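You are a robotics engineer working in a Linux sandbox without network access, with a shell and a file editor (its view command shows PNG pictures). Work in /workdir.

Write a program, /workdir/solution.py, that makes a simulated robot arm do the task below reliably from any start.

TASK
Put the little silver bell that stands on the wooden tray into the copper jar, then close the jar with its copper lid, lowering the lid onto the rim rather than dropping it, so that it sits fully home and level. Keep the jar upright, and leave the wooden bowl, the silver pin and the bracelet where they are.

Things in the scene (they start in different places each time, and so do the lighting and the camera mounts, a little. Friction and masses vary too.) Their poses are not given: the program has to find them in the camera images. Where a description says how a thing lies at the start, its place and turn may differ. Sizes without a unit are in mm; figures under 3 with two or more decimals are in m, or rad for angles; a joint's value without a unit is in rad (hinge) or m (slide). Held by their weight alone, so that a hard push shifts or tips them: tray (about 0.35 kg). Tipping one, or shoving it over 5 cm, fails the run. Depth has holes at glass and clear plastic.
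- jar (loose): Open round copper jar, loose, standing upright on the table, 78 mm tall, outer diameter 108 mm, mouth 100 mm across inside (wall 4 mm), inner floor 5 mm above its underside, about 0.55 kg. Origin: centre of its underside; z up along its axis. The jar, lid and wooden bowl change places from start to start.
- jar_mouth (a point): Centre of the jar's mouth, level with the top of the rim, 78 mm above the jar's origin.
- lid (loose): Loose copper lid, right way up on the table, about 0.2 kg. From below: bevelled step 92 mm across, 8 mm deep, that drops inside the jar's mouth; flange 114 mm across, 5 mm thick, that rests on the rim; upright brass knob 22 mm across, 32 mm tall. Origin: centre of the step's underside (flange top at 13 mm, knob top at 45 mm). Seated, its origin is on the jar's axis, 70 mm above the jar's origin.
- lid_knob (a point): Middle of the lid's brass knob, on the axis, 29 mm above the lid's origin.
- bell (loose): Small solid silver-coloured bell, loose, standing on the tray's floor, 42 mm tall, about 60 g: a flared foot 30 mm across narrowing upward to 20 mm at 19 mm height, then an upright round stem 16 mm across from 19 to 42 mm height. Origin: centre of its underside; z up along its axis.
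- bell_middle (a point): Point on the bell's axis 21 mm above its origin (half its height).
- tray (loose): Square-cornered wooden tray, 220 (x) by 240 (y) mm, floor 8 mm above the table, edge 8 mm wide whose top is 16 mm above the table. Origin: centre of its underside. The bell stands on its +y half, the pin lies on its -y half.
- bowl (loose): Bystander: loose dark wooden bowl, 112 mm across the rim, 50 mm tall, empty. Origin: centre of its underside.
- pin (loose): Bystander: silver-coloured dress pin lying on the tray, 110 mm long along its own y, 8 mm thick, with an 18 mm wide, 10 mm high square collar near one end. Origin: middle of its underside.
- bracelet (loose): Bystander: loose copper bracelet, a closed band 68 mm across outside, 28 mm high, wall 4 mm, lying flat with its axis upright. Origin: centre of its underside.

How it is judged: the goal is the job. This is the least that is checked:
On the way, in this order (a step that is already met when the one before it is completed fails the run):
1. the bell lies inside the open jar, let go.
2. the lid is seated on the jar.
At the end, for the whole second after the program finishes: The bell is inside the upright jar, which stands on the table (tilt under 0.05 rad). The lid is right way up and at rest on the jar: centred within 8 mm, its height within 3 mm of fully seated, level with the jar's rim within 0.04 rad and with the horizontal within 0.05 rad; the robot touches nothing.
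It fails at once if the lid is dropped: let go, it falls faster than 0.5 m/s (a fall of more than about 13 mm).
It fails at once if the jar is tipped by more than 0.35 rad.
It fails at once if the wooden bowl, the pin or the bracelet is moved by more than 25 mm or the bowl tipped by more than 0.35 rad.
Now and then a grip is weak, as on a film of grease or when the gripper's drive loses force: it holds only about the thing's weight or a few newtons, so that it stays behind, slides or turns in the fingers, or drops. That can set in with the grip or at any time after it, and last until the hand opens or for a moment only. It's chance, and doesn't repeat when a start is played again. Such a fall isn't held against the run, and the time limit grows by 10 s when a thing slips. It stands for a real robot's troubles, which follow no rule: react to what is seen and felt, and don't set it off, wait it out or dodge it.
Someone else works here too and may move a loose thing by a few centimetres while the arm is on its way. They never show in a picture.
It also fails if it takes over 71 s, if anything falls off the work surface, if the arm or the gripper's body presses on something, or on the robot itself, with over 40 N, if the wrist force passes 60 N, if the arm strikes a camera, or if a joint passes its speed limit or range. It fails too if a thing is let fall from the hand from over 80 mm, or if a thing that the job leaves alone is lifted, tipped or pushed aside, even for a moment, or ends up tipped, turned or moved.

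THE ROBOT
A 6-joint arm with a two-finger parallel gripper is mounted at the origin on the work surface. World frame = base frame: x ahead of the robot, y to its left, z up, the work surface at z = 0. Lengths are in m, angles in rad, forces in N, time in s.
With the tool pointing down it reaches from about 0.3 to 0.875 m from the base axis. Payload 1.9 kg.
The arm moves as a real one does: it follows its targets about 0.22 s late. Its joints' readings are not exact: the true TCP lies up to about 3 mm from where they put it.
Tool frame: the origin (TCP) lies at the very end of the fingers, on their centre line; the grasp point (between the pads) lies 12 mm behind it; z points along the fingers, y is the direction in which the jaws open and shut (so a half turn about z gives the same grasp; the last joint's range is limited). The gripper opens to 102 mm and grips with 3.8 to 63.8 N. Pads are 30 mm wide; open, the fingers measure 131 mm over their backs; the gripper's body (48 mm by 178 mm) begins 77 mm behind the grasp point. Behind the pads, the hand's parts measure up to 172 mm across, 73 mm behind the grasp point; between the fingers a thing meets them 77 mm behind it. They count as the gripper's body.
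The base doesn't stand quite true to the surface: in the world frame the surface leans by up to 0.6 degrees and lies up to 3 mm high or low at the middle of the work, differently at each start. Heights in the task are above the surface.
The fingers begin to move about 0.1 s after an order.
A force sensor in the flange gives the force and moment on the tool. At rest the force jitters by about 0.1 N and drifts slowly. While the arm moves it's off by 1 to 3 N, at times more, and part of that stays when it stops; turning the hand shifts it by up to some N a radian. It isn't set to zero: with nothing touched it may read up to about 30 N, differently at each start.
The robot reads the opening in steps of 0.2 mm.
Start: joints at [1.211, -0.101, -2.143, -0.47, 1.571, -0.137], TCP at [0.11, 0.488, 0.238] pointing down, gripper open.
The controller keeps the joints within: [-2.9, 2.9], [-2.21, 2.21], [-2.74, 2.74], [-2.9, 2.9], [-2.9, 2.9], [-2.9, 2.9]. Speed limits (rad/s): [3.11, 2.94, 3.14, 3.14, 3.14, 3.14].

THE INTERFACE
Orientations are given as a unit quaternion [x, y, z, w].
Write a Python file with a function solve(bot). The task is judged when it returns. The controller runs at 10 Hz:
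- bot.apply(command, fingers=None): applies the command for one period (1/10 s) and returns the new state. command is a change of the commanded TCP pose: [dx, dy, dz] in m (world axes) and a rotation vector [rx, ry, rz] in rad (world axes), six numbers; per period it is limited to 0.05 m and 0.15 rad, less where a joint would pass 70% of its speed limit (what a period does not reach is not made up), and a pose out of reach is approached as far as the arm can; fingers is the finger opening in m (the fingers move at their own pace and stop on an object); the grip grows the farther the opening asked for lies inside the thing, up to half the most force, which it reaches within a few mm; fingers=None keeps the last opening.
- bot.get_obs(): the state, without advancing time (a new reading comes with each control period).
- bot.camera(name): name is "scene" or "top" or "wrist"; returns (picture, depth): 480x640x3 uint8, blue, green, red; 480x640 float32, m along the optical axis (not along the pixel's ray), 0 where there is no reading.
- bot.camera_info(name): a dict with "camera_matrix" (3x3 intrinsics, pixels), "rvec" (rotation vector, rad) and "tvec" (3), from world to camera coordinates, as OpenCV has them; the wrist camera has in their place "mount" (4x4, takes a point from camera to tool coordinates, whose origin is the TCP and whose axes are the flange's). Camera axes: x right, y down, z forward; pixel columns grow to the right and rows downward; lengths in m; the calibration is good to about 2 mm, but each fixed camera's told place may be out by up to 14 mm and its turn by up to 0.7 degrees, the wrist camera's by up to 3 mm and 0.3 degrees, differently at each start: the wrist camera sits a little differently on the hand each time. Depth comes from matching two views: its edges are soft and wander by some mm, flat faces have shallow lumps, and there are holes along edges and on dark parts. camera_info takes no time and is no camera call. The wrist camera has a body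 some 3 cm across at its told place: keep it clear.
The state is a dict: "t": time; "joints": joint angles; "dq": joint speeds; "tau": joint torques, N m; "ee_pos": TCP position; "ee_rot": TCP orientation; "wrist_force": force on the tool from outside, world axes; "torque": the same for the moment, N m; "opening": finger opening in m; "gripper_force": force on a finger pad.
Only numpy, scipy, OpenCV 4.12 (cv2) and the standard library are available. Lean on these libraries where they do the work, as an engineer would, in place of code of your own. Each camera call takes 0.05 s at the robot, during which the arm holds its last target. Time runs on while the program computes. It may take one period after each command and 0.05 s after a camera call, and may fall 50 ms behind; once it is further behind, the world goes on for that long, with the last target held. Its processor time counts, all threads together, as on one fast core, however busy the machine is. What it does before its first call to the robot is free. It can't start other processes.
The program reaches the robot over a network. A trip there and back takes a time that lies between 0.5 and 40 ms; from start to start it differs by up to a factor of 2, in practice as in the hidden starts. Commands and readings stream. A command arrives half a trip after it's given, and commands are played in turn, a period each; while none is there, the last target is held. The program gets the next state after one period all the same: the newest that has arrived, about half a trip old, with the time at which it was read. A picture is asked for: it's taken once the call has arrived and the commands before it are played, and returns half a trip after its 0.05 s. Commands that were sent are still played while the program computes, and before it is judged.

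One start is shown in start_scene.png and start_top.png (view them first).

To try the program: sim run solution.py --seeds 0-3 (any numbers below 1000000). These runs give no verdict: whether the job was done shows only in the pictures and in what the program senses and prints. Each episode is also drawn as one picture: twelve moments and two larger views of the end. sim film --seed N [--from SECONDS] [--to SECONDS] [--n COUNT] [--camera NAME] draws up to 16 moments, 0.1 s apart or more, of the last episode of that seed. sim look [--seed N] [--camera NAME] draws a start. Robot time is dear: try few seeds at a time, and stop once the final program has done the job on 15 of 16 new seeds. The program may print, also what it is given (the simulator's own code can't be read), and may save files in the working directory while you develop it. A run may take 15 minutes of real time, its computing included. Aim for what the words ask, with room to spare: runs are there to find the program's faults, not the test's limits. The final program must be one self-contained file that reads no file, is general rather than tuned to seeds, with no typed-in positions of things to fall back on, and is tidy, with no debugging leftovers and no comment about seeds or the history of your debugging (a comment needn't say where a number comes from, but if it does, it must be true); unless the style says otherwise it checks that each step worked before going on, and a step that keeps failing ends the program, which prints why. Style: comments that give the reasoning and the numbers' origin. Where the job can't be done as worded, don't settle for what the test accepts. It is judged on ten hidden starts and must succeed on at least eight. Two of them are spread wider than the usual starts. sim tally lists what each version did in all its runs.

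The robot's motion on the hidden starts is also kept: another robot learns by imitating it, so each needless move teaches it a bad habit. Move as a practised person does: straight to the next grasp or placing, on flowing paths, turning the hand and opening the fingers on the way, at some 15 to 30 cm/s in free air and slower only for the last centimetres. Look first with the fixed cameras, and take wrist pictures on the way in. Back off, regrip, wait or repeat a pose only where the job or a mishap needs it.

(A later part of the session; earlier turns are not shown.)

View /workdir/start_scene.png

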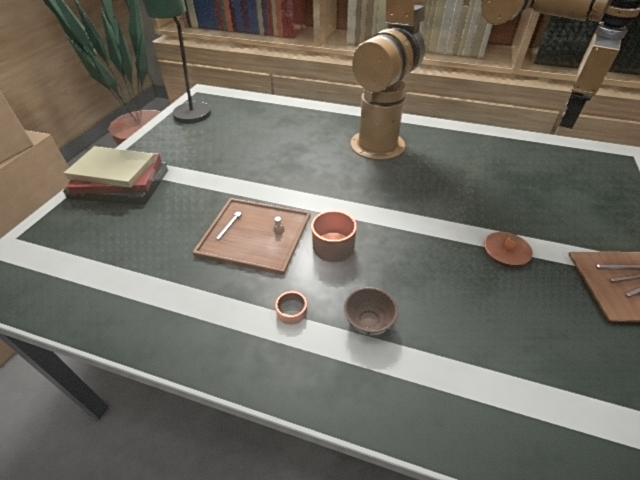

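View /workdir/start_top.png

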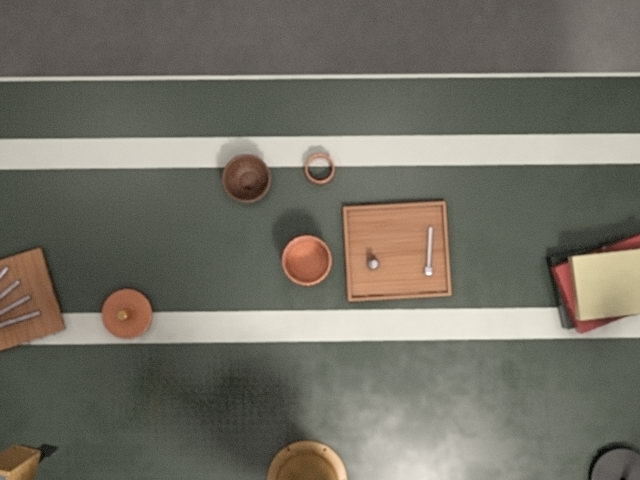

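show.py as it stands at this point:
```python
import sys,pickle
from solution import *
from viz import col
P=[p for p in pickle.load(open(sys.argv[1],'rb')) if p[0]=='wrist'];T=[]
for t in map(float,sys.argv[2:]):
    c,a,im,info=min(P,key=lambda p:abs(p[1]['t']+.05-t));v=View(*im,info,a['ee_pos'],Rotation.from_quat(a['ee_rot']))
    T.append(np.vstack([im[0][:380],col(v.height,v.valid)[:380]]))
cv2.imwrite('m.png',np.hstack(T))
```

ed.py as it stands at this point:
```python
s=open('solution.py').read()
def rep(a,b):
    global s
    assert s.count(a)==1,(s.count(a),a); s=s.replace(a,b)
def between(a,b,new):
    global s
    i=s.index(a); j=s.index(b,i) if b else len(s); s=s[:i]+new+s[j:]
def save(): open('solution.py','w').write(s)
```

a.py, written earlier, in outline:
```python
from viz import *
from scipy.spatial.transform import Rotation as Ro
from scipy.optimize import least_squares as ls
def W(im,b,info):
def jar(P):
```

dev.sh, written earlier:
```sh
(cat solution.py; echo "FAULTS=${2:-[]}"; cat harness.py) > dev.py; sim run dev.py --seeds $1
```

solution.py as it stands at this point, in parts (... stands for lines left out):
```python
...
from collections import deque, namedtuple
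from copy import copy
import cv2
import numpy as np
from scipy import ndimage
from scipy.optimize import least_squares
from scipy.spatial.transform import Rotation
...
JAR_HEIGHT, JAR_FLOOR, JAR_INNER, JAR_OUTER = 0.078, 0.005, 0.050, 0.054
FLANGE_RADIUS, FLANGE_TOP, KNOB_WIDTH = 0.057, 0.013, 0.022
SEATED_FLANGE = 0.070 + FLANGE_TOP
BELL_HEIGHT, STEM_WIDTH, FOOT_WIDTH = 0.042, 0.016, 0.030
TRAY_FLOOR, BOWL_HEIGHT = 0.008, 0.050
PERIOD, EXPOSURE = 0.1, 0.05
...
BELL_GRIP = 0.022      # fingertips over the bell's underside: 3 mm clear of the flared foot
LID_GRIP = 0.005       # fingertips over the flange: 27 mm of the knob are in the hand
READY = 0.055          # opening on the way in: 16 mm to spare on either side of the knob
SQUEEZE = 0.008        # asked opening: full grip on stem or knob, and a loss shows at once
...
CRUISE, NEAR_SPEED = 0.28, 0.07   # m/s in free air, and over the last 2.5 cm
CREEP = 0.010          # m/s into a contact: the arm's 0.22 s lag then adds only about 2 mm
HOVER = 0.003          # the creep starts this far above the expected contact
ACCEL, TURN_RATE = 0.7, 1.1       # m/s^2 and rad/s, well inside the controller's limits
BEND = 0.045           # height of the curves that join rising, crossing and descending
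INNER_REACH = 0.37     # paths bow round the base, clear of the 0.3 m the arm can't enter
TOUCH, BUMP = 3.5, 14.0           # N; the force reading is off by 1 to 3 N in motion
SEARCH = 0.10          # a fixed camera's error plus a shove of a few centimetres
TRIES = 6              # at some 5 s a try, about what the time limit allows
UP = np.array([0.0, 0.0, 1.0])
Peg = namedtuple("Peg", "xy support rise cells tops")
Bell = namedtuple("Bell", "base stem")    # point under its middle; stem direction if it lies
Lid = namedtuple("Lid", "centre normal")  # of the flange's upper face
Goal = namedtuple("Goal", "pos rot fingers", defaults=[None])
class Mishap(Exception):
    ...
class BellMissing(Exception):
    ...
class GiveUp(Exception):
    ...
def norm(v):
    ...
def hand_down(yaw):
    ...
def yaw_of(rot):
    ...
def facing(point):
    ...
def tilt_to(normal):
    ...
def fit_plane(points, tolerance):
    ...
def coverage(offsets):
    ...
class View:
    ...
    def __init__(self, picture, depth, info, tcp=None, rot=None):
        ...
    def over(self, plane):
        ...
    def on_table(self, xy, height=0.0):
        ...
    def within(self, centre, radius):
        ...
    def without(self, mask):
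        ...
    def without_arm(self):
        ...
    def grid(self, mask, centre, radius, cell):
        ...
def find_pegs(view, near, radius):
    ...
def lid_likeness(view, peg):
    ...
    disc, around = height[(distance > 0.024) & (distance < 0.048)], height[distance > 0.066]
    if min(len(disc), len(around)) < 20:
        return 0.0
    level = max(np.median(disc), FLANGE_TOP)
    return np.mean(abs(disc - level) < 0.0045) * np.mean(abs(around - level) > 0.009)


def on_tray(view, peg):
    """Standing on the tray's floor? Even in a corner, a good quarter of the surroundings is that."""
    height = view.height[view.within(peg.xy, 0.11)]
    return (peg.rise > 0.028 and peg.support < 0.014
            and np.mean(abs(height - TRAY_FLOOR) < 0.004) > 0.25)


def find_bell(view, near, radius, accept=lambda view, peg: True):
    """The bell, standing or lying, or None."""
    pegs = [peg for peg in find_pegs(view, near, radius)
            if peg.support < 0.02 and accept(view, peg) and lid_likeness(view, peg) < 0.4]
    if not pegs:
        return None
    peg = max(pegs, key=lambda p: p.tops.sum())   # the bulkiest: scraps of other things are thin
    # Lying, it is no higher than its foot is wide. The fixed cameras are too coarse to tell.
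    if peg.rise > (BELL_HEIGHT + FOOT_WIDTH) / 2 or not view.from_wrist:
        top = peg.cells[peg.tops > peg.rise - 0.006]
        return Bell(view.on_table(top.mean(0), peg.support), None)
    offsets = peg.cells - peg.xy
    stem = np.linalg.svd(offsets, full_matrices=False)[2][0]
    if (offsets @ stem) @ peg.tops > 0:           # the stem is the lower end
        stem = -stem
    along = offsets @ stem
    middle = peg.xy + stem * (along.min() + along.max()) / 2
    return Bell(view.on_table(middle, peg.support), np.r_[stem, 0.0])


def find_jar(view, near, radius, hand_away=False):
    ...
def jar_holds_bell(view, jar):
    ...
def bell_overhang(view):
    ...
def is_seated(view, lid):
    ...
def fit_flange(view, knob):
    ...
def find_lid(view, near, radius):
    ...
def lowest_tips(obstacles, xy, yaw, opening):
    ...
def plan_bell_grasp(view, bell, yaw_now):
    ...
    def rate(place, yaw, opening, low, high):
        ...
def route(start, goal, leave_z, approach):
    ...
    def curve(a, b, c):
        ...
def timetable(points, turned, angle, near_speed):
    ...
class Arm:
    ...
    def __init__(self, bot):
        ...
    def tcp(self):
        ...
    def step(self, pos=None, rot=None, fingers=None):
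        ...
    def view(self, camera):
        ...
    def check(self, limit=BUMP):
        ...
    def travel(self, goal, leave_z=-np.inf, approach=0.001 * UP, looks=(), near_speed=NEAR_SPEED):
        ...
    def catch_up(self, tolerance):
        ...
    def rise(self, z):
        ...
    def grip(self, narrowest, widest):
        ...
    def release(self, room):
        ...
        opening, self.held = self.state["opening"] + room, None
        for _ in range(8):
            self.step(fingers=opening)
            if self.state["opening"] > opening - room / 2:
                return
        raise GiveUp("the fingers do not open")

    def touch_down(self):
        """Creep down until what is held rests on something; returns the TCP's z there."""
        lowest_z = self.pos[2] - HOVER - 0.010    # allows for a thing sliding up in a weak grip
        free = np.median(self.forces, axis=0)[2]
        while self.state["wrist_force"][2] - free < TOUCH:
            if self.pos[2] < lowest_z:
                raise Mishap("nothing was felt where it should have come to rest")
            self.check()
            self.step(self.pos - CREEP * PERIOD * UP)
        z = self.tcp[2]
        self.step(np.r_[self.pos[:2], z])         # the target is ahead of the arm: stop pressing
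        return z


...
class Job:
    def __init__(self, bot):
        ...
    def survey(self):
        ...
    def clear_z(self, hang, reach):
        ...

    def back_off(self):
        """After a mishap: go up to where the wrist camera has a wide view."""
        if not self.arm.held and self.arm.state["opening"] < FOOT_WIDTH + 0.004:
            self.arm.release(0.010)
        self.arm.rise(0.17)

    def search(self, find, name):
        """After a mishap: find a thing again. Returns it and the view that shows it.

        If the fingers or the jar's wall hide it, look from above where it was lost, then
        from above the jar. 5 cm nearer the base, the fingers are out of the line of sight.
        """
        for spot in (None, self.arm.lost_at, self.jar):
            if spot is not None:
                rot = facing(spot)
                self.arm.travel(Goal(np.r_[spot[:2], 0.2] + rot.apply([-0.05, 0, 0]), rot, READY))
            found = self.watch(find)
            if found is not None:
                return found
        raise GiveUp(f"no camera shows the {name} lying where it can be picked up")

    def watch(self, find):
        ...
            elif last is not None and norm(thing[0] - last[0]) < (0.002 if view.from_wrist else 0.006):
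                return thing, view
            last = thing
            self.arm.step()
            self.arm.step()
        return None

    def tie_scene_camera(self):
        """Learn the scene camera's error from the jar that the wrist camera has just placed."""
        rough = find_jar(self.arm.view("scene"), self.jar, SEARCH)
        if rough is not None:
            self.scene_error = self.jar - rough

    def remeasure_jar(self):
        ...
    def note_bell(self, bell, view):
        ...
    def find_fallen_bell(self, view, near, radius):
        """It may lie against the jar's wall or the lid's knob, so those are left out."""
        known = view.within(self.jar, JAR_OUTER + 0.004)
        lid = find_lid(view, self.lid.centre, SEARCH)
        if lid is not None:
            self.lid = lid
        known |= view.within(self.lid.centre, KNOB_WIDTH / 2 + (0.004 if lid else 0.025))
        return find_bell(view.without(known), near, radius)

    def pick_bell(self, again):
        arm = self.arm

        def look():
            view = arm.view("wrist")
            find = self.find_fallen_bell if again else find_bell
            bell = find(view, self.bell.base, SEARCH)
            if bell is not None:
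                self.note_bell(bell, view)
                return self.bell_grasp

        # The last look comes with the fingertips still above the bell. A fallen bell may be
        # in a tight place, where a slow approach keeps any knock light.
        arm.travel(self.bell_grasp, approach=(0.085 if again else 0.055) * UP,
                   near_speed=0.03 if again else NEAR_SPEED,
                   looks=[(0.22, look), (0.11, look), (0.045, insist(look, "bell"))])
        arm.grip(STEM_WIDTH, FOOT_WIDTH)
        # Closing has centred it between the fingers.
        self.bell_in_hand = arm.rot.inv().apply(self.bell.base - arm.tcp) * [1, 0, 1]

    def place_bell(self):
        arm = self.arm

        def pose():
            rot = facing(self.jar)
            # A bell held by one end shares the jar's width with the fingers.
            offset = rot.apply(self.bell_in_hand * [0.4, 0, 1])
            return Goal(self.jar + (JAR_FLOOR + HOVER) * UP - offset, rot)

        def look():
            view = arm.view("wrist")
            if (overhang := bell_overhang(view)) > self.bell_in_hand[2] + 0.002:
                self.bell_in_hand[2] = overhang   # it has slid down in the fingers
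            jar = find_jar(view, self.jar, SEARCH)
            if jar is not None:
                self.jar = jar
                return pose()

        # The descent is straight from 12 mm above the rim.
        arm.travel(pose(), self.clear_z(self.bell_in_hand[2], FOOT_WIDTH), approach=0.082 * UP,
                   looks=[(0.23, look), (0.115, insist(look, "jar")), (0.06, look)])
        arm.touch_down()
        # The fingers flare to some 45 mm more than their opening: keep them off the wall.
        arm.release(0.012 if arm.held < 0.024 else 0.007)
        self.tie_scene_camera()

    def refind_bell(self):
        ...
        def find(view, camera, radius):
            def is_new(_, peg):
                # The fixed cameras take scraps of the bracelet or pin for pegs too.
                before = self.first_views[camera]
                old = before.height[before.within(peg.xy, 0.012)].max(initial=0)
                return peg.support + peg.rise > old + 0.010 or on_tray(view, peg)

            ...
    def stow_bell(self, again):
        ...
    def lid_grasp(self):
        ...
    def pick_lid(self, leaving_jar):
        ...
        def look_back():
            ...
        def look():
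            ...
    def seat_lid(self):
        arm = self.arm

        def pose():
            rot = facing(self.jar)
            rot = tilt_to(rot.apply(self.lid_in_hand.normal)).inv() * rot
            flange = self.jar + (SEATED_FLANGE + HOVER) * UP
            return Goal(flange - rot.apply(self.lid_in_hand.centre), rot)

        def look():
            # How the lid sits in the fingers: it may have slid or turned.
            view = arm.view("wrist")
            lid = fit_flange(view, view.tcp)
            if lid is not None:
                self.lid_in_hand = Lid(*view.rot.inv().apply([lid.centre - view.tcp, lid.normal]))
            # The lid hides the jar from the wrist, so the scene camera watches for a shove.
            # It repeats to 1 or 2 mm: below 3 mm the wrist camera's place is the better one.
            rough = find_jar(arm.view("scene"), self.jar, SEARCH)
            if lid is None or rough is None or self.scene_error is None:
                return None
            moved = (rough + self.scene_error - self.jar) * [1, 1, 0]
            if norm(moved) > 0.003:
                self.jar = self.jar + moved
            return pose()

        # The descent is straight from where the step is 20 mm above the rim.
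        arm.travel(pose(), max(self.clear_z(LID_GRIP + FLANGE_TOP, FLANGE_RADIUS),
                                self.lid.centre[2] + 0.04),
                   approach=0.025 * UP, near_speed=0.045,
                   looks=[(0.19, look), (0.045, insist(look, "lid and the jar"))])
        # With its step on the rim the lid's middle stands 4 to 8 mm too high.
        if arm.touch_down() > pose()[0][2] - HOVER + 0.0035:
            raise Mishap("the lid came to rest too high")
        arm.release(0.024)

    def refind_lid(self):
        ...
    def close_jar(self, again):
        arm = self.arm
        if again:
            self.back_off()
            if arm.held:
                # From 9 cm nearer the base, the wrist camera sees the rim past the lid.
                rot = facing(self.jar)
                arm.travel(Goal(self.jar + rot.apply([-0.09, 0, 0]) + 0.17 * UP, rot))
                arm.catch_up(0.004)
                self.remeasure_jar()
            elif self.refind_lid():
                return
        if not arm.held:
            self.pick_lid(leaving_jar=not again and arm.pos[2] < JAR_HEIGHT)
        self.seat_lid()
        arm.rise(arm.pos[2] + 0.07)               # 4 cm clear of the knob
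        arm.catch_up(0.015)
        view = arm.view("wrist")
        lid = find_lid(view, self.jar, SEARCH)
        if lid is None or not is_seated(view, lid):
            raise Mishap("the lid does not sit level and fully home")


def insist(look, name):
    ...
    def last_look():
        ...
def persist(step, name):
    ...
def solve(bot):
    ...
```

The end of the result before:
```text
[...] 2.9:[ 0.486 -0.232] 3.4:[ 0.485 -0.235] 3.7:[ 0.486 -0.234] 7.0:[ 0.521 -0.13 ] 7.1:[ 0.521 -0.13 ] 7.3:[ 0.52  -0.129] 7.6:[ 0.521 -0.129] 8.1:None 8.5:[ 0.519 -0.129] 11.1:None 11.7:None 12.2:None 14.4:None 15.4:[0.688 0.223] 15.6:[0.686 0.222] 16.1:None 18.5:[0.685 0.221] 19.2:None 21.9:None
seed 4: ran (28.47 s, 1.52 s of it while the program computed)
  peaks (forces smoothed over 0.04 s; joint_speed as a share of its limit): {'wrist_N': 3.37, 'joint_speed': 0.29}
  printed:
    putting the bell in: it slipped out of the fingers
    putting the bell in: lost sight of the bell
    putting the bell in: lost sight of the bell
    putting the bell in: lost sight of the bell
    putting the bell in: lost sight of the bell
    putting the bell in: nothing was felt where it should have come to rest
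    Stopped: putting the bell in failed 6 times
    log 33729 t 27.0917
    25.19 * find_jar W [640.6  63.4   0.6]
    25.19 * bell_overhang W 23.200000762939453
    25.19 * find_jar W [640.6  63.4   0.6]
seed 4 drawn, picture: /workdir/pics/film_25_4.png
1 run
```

```bash
cd /workdir; grep -E 'find_bell|find_lid|overhang' data/33729.log | cut -c1-140| tail -n +8; tail -32 data/33729.log | cut -c1-120; python3 show.py data/33729.pkl 9.9 10.7 11.3
```

View /workdir/m.png

```text
6.52 * bell_overhang W 0.0 tcp [ 623.9 -109.3  142.2]
7.47 * find_lid W None tcp [634.2   3.8 167.8]
7.53 * find_bell W None tcp [634.2   3.8 167.8]
7.58 * find_bell F (([598.3, -68.9,  27.2]), None) tcp [633.8   4.3 169.6]
7.83 * find_lid W None tcp [633.4   4.8 169.6]
7.88 * find_bell W None tcp [633.4   4.8 169.6]
7.93 * find_bell F (([594.9, -65.6,  25.2]), None) tcp [633.5   4.8 169.8]
8.08 * find_lid W None tcp [633.5   4.8 170.1]
8.08 * find_bell W None tcp [633.5   4.8 170.1]
8.93 * find_lid W (([559.2, -55.4,  13.6]), ([  6.8,   7.6, 999.9])) tcp [607.  -44.  167.6]
8.93 * find_bell W (([597.7, -59.2,  12.5]), ([-289.2,  957.3,    0. ])) tcp [607.  -44.  167.6]
10.83 * find_lid W None tcp [607.1 -85.4 103.9]
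10.83 * find_bell W None tcp [607.1 -85.4 103.9]
10.88 * find_lid W None tcp [607.2 -85.6  96.6]
10.93 * find_bell W None tcp [607.2 -85.6  96.6]
11.90 * find_lid W (([560.5, -55.3,  13.4]), ([   4.1,    3. , 1000. ])) tcp [607.5 -86.2 163.7]
11.90 * find_bell W (([599.4, -59.5,  12.8]), ([-390.4,  920.7,    0. ])) tcp [607.5 -86.2 163.7]
12.15 * find_lid W (([561.2, -55.1,  13.4]), ([   8.8,    3.8, 1000. ])) tcp [605.5 -85.7 168.5]
12.21 * find_bell W (([598.4, -58.9,  12.4]), ([-368.8,  929.5,    0. ])) tcp [605.5 -85.7 168.5]
12.36 * find_lid W (([560.4, -55.2,  13.5]), ([   2.8,    4.8, 1000. ])) tcp [605.7 -85.7 169.5]
12.41 * find_bell W (([598.7, -58.8,  12.8]), ([-355.2,  934.8,    0. ])) tcp [605.7 -85.7 169.5]
13.03 * find_lid W None tcp [608.8 -90.1 143.2]
13.03 * find_bell W None tcp [608.8 -90.1 143.2]
13.38 * find_lid W None tcp [610.5 -86.4 106.8]
13.43 * find_bell W None tcp [610.5 -86.4 106.8]
13.48 * find_lid W None tcp [609.2 -85.5  85. ]
13.48 * find_bell W None tcp [609.2 -85.5  85. ]
14.43 * find_lid W (([561.1, -55.8,  13.4]), ([ 10.9,   3.4, 999.9])) tcp [610.4 -85.2 162.2]
14.43 * find_bell W (([599.5, -59. ,  13. ]), ([-423.5,  905.9,    0. ])) tcp [610.4 -85.2 162.2]
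14.74 * find_lid W (([560.7, -55.3,  13.4]), ([   5.5,    6.6, 1000. ])) tcp [608.4 -84.7 168.4]
14.74 * find_bell W (([598.6, -58.4,  12.2]), ([-428.7,  903.4,    0. ])) tcp [608.4 -84.7 168.4]
14.94 * find_lid W (([560.6, -55.1,  13.4]), ([   4.4,    4.3, 1000. ])) tcp [608.5 -84.7 169.4]
14.94 * find_bell W (([598.8, -59.2,  12.6]), ([-402.1,  915.6,    0. ])) tcp [608.5 -84.7 169.4]
15.54 * find_lid W (([561. , -55. ,  13.5]), ([   1.5,    4.3, 1000. ])) tcp [606.  -77.8 143.4]
15.54 * find_bell W (([598.7, -58.1,  12.9]), ([-367.2,  930.1,    0. ])) tcp [606.  -77.8 143.4]
16.20 * find_lid W None tcp [610.5 -83.3  94.1]
16.25 * find_bell W None tcp [610.5 -83.3  94.1]
16.30 * find_lid W None tcp [609.6 -83.7  75.5]
16.30 * find_bell W None tcp [609.6 -83.7  75.5]
17.41 * find_lid W (([560.5, -55.2,  13.3]), ([   7.3,    3.7, 1000. ])) tcp [610.2 -84.2 166.8]
17.41 * find_bell W (([599.4, -59.3,  12.8]), ([-426.5,  904.5,    0. ])) tcp [610.2 -84.2 166.8]
17.71 * find_lid W (([560.2, -54.9,  13.4]), ([   1.6,    3.6, 1000. ])) tcp [608.7 -83.9 168.7]
17.71 * find_bell W (([598.6, -57.9,  12.8]), ([-386.2,  922.4,    0. ])) tcp [608.7 -83.9 168.7]
17.92 * find_lid W (([560.9, -55.1,  13.3]), ([   1.9,    9.4, 1000. ])) tcp [608.9 -84.  169.6]
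17.92 * find_bell W (([599.1, -59.1,  12.3]), ([-421.9,  906.7,    0. ])) tcp [608.9 -84.  169.6]
18.42 * find_lid W (([561.4, -55.3,  13.5]), ([  9.9,   5.2, 999.9])) tcp [606.9 -78.4 146.4]
18.42 * find_bell W (([598.2, -58. ,  12.8]), ([-378.3,  925.7,    0. ])) tcp [606.9 -78.4 146.4]
19.12 * find_lid W None tcp [610.4 -83.1  92. ]
19.12 * find_bell W None tcp [610.4 -83.1  92. ]
19.18 * find_lid W None tcp [609.3 -83.5  73.8]
19.18 * find_bell W None tcp [609.3 -83.5  73.8]
20.23 * find_lid W (([560.5, -55.6,  13.5]), ([   6.3,    4.8, 1000. ])) tcp [610.2 -84.  166.8]
20.23 * find_bell W (([598.9, -59.3,  12.7]), ([-391.6,  920.2,    0. ])) tcp [610.2 -84.  166.8]
20.52 * find_lid W (([560.4, -54.8,  13.3]), ([  -2.3,    5.1, 1000. ])) tcp [608.5 -83.6 168.6]
20.52 * find_bell W (([598.8, -58.3,  12.5]), ([-370.7,  928.8,    0. ])) tcp [608.5 -83.6 168.6]
20.73 * find_lid W (([560.8, -55.1,  13.5]), ([   7.2,    4.9, 1000. ])) tcp [608.7 -83.8 169.6]
20.73 * find_bell W (([597.9, -57.7,  12.1]), ([-436.,  900.,    0.])) tcp [608.7 -83.8 169.6]
21.13 * find_lid W (([560.7, -54.7,  12.4]), ([ 10.4,   8.2, 999.9])) tcp [606.7 -77.7 153.8]
21.13 * find_bell W (([598.5, -58.6,  11.8]), ([-387.3,  922. ,    0. ])) tcp [606.7 -77.7 153.8]
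21.58 * find_lid W (([561.1, -55.6,  13.7]), ([   5.7,    4.6, 1000. ])) tcp [605.4 -70.5 108.4]
21.64 * find_bell W (([598.7, -58.9,  13.2]), ([-377.1,  926.2,    0. ])) tcp [605.4 -70.5 108.4]
24.39 * bell_overhang W 20.5 tcp [621.4 -14.  148.1]
24.84 * bell_overhang W 23.5 tcp [635.4  31.8 149.6]
25.19 * bell_overhang W 23.200000762939453 tcp [644.3  58.7 126.9]
24.39 * bell_overhang W 20.5 tcp [621.4 -14.  148.1]
24.39 * find_jar W [639.6  62.6   0.3] tcp [621.4 -14.  148.1]
24.49 cmd [631.8  22.  149.3] v 12 tcp [626.1   2.1 148.4] F [-4.2  3.9 -3.5] op 28.7 g 31.9
24.59 cmd [635.2  33.4 148.5] v 12 tcp [628.5  11.1 148.9] F [-5.3  3.8 -3. ] op 28.7 g 31.9
24.69 cmd [638.7  44.8 144.4] v 13 tcp [631.9  21.  150.2] F [-4.7  4.2 -2.5] op 28.7 g 31.9
24.79 cmd [641.6  54.2 137.1] v 12 tcp [635.4  31.8 149.6] F [-4.8  3.  -1.2] op 28.7 g 31.9
24.84 * bell_overhang W 23.5 tcp [635.4  31.8 149.6]
24.84 * find_jar W [640.3  62.8   0.5] tcp [635.4  31.8 149.6]
24.94 cmd [644.   61.  126.8] v 13 tcp [639.   46.7 142.8] F [-6.1  2.5 -2.5] op 28.7 g 31.9
25.04 cmd [644.9  63.2 106.2] v 21 tcp [641.5  53.5 137.1] F [-5.6  2.2 -2.1] op 28.7 g 31.9
25.14 cmd [645.   63.2  83.1] v 23 tcp [644.3  58.7 126.9] F [-5.9  3.4 -1.6] op 28.7 g 31.9
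25.19 * bell_overhang W 23.200000762939453 tcp [644.3  58.7 126.9]
25.19 * find_jar W [640.6  63.4   0.6] tcp [644.3  58.7 126.9]
25.29 cmd [645.4  63.9  66.1] v 17 tcp [645.5  62.3 100.7] F [-5.7  3.  -2.5] op 28.7 g 31.9
25.39 cmd [645.4  63.9  55.9] v 10 tcp [645.7  63.1  85.4] F [-6.2  3.3 -2.6] op 28.7 g 31.9
25.49 cmd [645.4  63.9  48.9] v 7 tcp [645.9  63.5  72. ] F [-6.2  2.6 -2.7] op 28.7 g 31.9
25.59 cmd [645.4  63.9  41.9] v 7 tcp [645.8  63.8  60.8] F [-5.5  3.3 -2.7] op 28.7 g 31.9
25.69 cmd [645.4  63.9  35. ] v 7 tcp [645.9  63.9  52. ] F [-5.3  2.7 -2. ] op 28.7 g 31.9
25.79 cmd [645.4  63.9  32.1] v 3 tcp [645.9  63.9  44.5] F [-5.9  2.8 -2.3] op 28.7 g 31.9
25.89 cmd [645.4  63.9  31.1] v 1 tcp [645.5  63.9  38. ] F [-5.4  2.6 -1.6] op 28.7 g 31.9
25.99 cmd [645.4  63.9  30.1] v 1 tcp [645.3  64.   34.2] F [-6.5  3.1 -2.2] op 28.7 g 31.9
26.09 cmd [645.4  63.9  29.1] v 1 tcp [645.5  64.   32.4] F [-5.6  3.  -2.2] op 28.7 g 31.9
26.19 cmd [645.4  63.9  28.1] v 1 tcp [645.5  64.   31.2] F [-5.3  2.9 -2.4] op 28.7 g 31.9
26.29 cmd [645.4  63.9  27.1] v 1 tcp [645.4  64.   29.8] F [-5.6  2.8 -2.9] op 28.7 g 31.9
26.39 cmd [645.4  63.9  26.1] v 1 tcp [645.3  64.   28.5] F [-6.4  3.  -3. ] op 28.7 g 31.9
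26.49 cmd [645.4  63.9  25.1] v 1 tcp [645.1  64.   27.3] F [-6.9  3.4 -2.6] op 28.7 g 31.9
26.59 cmd [645.4  63.9  24.1] v 1 tcp [645.1  64.   26.2] F [-5.9  2.7 -2.2] op 28.7 g 31.9
26.69 cmd [645.4  63.9  23.1] v 1 tcp [645.3  64.   25.3] F [-6.3  3.1 -2. ] op 28.7 g 31.9
26.79 cmd [645.4  63.9  22.1] v 1 tcp [645.4  64.   24.3] F [-6.5  3.2 -1.9] op 28.7 g 31.9
26.89 cmd [645.4  63.9  21.1] v 1 tcp [645.4  64.   23.3] F [-6.6  3.8 -2.1] op 28.7 g 31.9
26.99 cmd [645.4  63.9  20.1] v 1 tcp [645.4  64.   22.3] F [-6.5  3.1 -1.8] op 28.7 g 31.9
27.09 cmd [645.4  63.9  19.1] v 1 tcp [645.4  64.   21.4] F [-6.3  3.  -1.6] op 28.7 g 31.9
```

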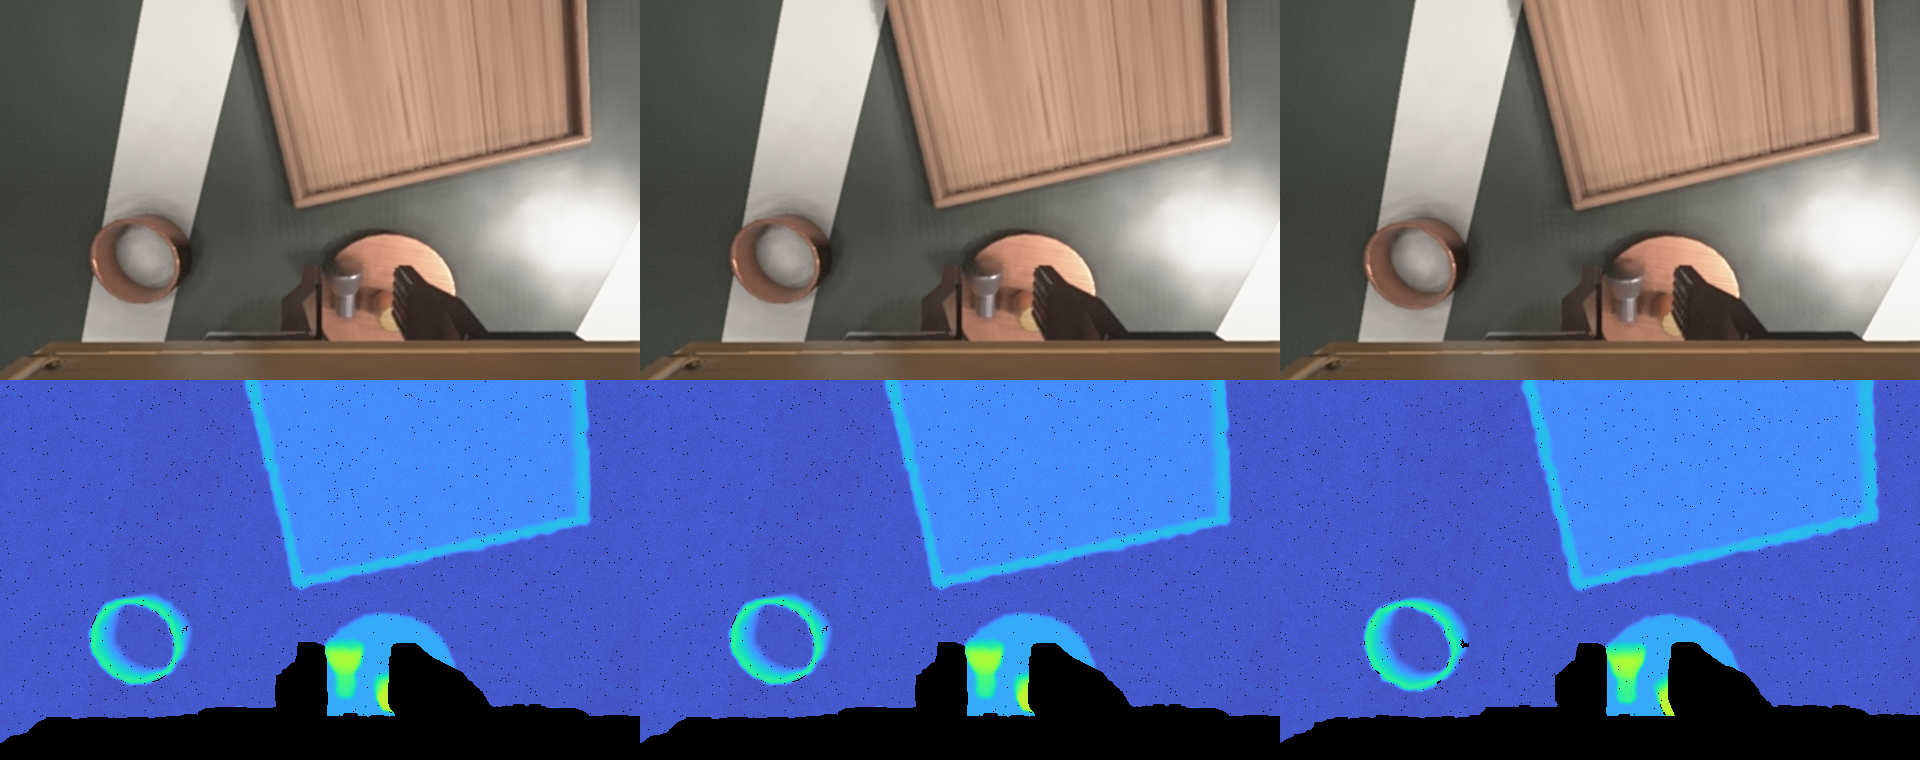

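```bash
cd /workdir; cat > e8.py <<'E'
from ed import *
between("    def search(","    def tie_scene_camera",'''    def look_down_on(self, spot):
        """From 5 cm nearer the base, the fingers are out of the wrist camera's line of sight."""
        rot = facing(spot)
        inward = np.clip(norm(spot[:2]) - 0.32, 0.0, 0.05)
        self.arm.travel(Goal(np.r_[spot[:2], VIEW_Z] + rot.apply([-inward, 0, 0]), rot, READY),
                        near_speed=CRUISE)
        self.arm.catch_up(0.005)

    def search(self, find, name):
        """After a mishap: find a thing again. Returns it and the wrist view that shows it."""
        def spots():
            rough = self.watch(find, ("scene", "top"), radius=0.45, tolerance=0.008)
            if rough is not None and 0.25 < norm(rough[0][0][:2]) < 0.87:
                yield rough[0][0]
            if self.arm.lost_at is not None:
                yield self.arm.lost_at
            yield self.jar                        # its wall hides what has fallen in

        places = spots()
        while (found := self.watch(find, ("wrist",), radius=0.2, tolerance=0.0025)) is None:
            spot = next(places, None)
            if spot is None:
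                raise GiveUp(f"no camera shows the {name} lying where it can be picked up")
            self.look_down_on(spot)
        return found

    def watch(self, find, cameras, radius, tolerance):
        """Look until a thing shows twice at one place: a fallen one may still be rolling."""
        last, misses = None, 0
        for _ in range(15):
            for camera in cameras:
                view = self.arm.view(camera)
                thing = find(view if view.from_wrist else view.without_arm(), camera, radius)
                if thing is not None:
                    break
            if thing is None:
                misses += 1
                if misses == 2:
                    break
            elif last is not None and norm(thing[0] - last[0]) < tolerance:
                return thing, view
            last = thing
            self.arm.step()
            self.arm.step()
        return None

''')
rep("self.arm.rise(0.17)","self.arm.rise(VIEW_Z)");rep("+ 0.17 * UP","+ VIEW_Z * UP")
rep("TRIES = 6","VIEW_Z = 0.17          # from here the wrist camera overlooks some 35 by 60 cm of table\nTRIES = 6")
between("    def pick_bell","        arm.grip(STEM",'''    def pick_bell(self, again):
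        arm = self.arm

        def look():
            view = arm.view("wrist")
            bell = (self.find_fallen_bell if again else find_bell)(view, self.bell.base, SEARCH)
            # A second try was planned from a clear view, which stands unless the bell has moved.
            if bell is not None and (not again or norm(bell.base - self.bell.base) > 0.005):
                self.note_bell(bell, view)
                return self.bell_grasp

        # The last look comes with the fingertips still above the bell. A fallen bell may be
        # beside the jar or in a tight place, where a slow approach keeps any knock light.
        arm.travel(self.bell_grasp, approach=(0.085 if again else 0.055) * UP,
                   near_speed=NEAR_SPEED if self.bell_grasp.fingers == READY else 0.025,
                   looks=[(0.22, look), (0.11, look),
                          (0.045, look if again else insist(look, "bell"))])
''')
between("    def touch_down","        free =",'''    def touch_down(self, lowest_z):
        """Creep down until what is held rests on something; returns the TCP's z there."""
''')
rep("        arm.touch_down()\n","        arm.touch_down(self.jar[2])\n")
between("        # With its step on the rim","            raise Mishap(\"the lid came",'''        # In a weak grip the knob may slide up until the fingertips meet the flange. With its
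        # step on the rim, the lid's middle stands 4 to 8 mm too high.
        seated_z = pose().pos[2] - HOVER
        if arm.touch_down(self.jar[2] + SEATED_FLANGE - 0.006) > seated_z + 0.0035:
''')
save()
E
python3 e8.py; sh dev.sh 4 "[(1,15,3)]"
```

```text
seed 4: ran (12.44 s, 0.22 s of it while the program computed)
  peaks (forces smoothed over 0.04 s; joint_speed as a share of its limit): {'wrist_N': 3.82, 'joint_speed': 0.24}
  printed:
    putting the bell in: it slipped out of the fingers
    Stopped: no camera shows the bell lying where it can be picked up
    log 33729 t 11.075
    7.36 * find_jar W [640.4  62.7   0.3]
    11.07 * find_lid W (([561.7, -55.8,  14.1]), ([  9.9,   6.7, 999.9]))
    11.07 * find_bell W None
seed 4 drawn, picture: /workdir/pics/film_26_4.png
1 run
```

```bash
cd /workdir; grep -E 'find_bell|find_lid' data/33729.log | cut -c1-140| tail -n +8; cp data/33729.pkl data/fail5.pk; python3 show.py data/33729.pkl 7.5 9.5 11.07
```

View /workdir/m.png

```text
7.46 * find_lid W (([561.8, -55.5,  14. ]), ([ 16.2,  10.1, 999.8])) tcp [634.3   4.1 167.7]
7.46 * find_bell W None tcp [634.3   4.1 167.7]
7.72 * find_lid W (([560.6, -55.9,  14. ]), ([ 10.9,   7.2, 999.9])) tcp [633.5   5.  169.4]
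7.72 * find_bell W None tcp [633.5   5.  169.4]
7.77 * find_bell F None tcp [633.5   5.  169.4]
7.82 * find_bell F None tcp [633.5   5.1 169.5]
8.07 * find_bell F None tcp [633.6   5.1 170. ]
8.12 * find_bell F None tcp [633.6   5.1 170.1]
9.37 * find_lid W (([560.6, -55.4,  13.6]), ([   7.5,    5.5, 1000. ])) tcp [579.2 -43.5 174.5]
9.37 * find_bell W None tcp [579.2 -43.5 174.5]
9.62 * find_lid W (([560.5, -54.9,  13.6]), ([   7.6,    3.6, 1000. ])) tcp [578.7 -44.1 170.6]
9.62 * find_bell W None tcp [578.7 -44.1 170.6]
10.82 * find_lid W (([561.2, -55.9,  14. ]), ([   4. ,    6.6, 1000. ])) tcp [589.9  56.1 172.2]
10.82 * find_bell W None tcp [589.9  56.1 172.2]
11.07 * find_lid W (([561.7, -55.8,  14.1]), ([  9.9,   6.7, 999.9])) tcp [591.   57.2 171.2]
11.07 * find_bell W None tcp [591.   57.2 171.2]
```

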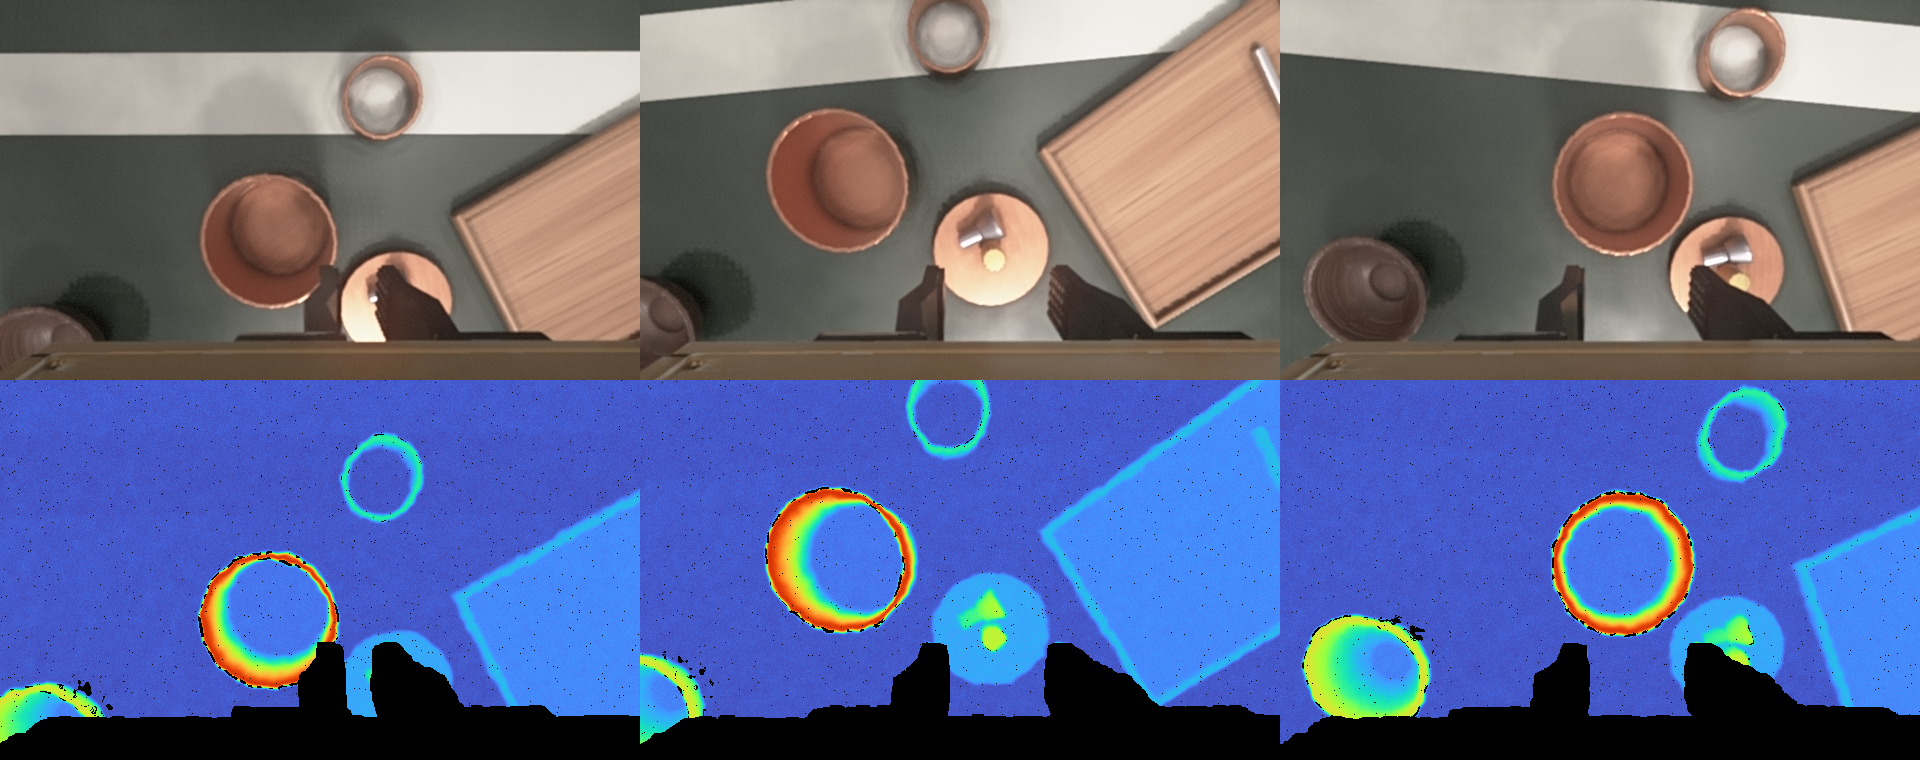

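```bash
cd /workdir; cat > e9.py <<'E'
from ed import *
rep('''def on_tray''','''def not_knob(view, peg):
    return lid_likeness(view, peg) < 0.4


def on_tray''')
rep("peg.rise > 0.028 and peg.support < 0.014","peg.rise > 0.028 and peg.support < 0.014 and not_knob(view, peg)")
rep("accept=lambda view, peg: True","accept=not_knob")
rep('''radius)
            if peg.support < 0.02 and accept(view, peg) and lid_likeness(view, peg) < 0.4]''','''radius) if peg.support < 0.02 and accept(view, peg)]''')
rep("find_bell(view.without(known), near, radius)","find_bell(view.without(known), near, radius, lambda view, peg: True)")
rep("return peg.support + peg.rise > old + 0.010 or on_tray(view, peg)","return on_tray(view, peg) or (peg.support + peg.rise > old + 0.010\n                                              and not_knob(view, peg))")
save()
E
python3 e9.py; python3 - <<'E'
import pickle,glob
from solution import *
np.set_printoptions(precision=4,suppress=True)
j=Job.__new__(Job);j.jar=np.array([.6404,.063,0]);j.lid=Lid(np.array([.55,-.057,.013]),UP)
for c,a,im,info in pickle.load(open('data/fail5.pk','rb')):
    if c=='wrist':
        v=View(*im,info,a['ee_pos'],Rotation.from_quat(a['ee_rot']));b=j.find_fallen_bell(v,a['ee_pos'],.2)
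        if b: g=plan_bell_grasp(v,b,yaw_of(v.rot));print(a['t'],b,g.pos-b.base,yaw_of(g.rot),g.fingers)
E
```

```text
3.2 Bell(base=array([ 0.6124, -0.2675,  0.0091]), stem=None) [0.    0.    0.022] 0.11176675948576535 0.055
3.65 Bell(base=array([ 0.6102, -0.2663,  0.0094]), stem=None) [0.    0.    0.022] -0.41156346455719023 0.055
4.0083 Bell(base=array([ 0.6116, -0.2685,  0.0089]), stem=None) [0.    0.    0.022] -0.4137234937860887 0.055
9.3167 Bell(base=array([ 0.5826, -0.0449,  0.013 ]), stem=array([-0.4296,  0.903 ,  0.    ])) [ 0.012  -0.0253  0.0144] -1.126716911916608 0.038
9.5667 Bell(base=array([ 0.5828, -0.0451,  0.0132]), stem=array([-0.435 ,  0.9004,  0.    ])) [ 0.0122 -0.0252  0.011 ] -1.1207707982150903 0.038
```

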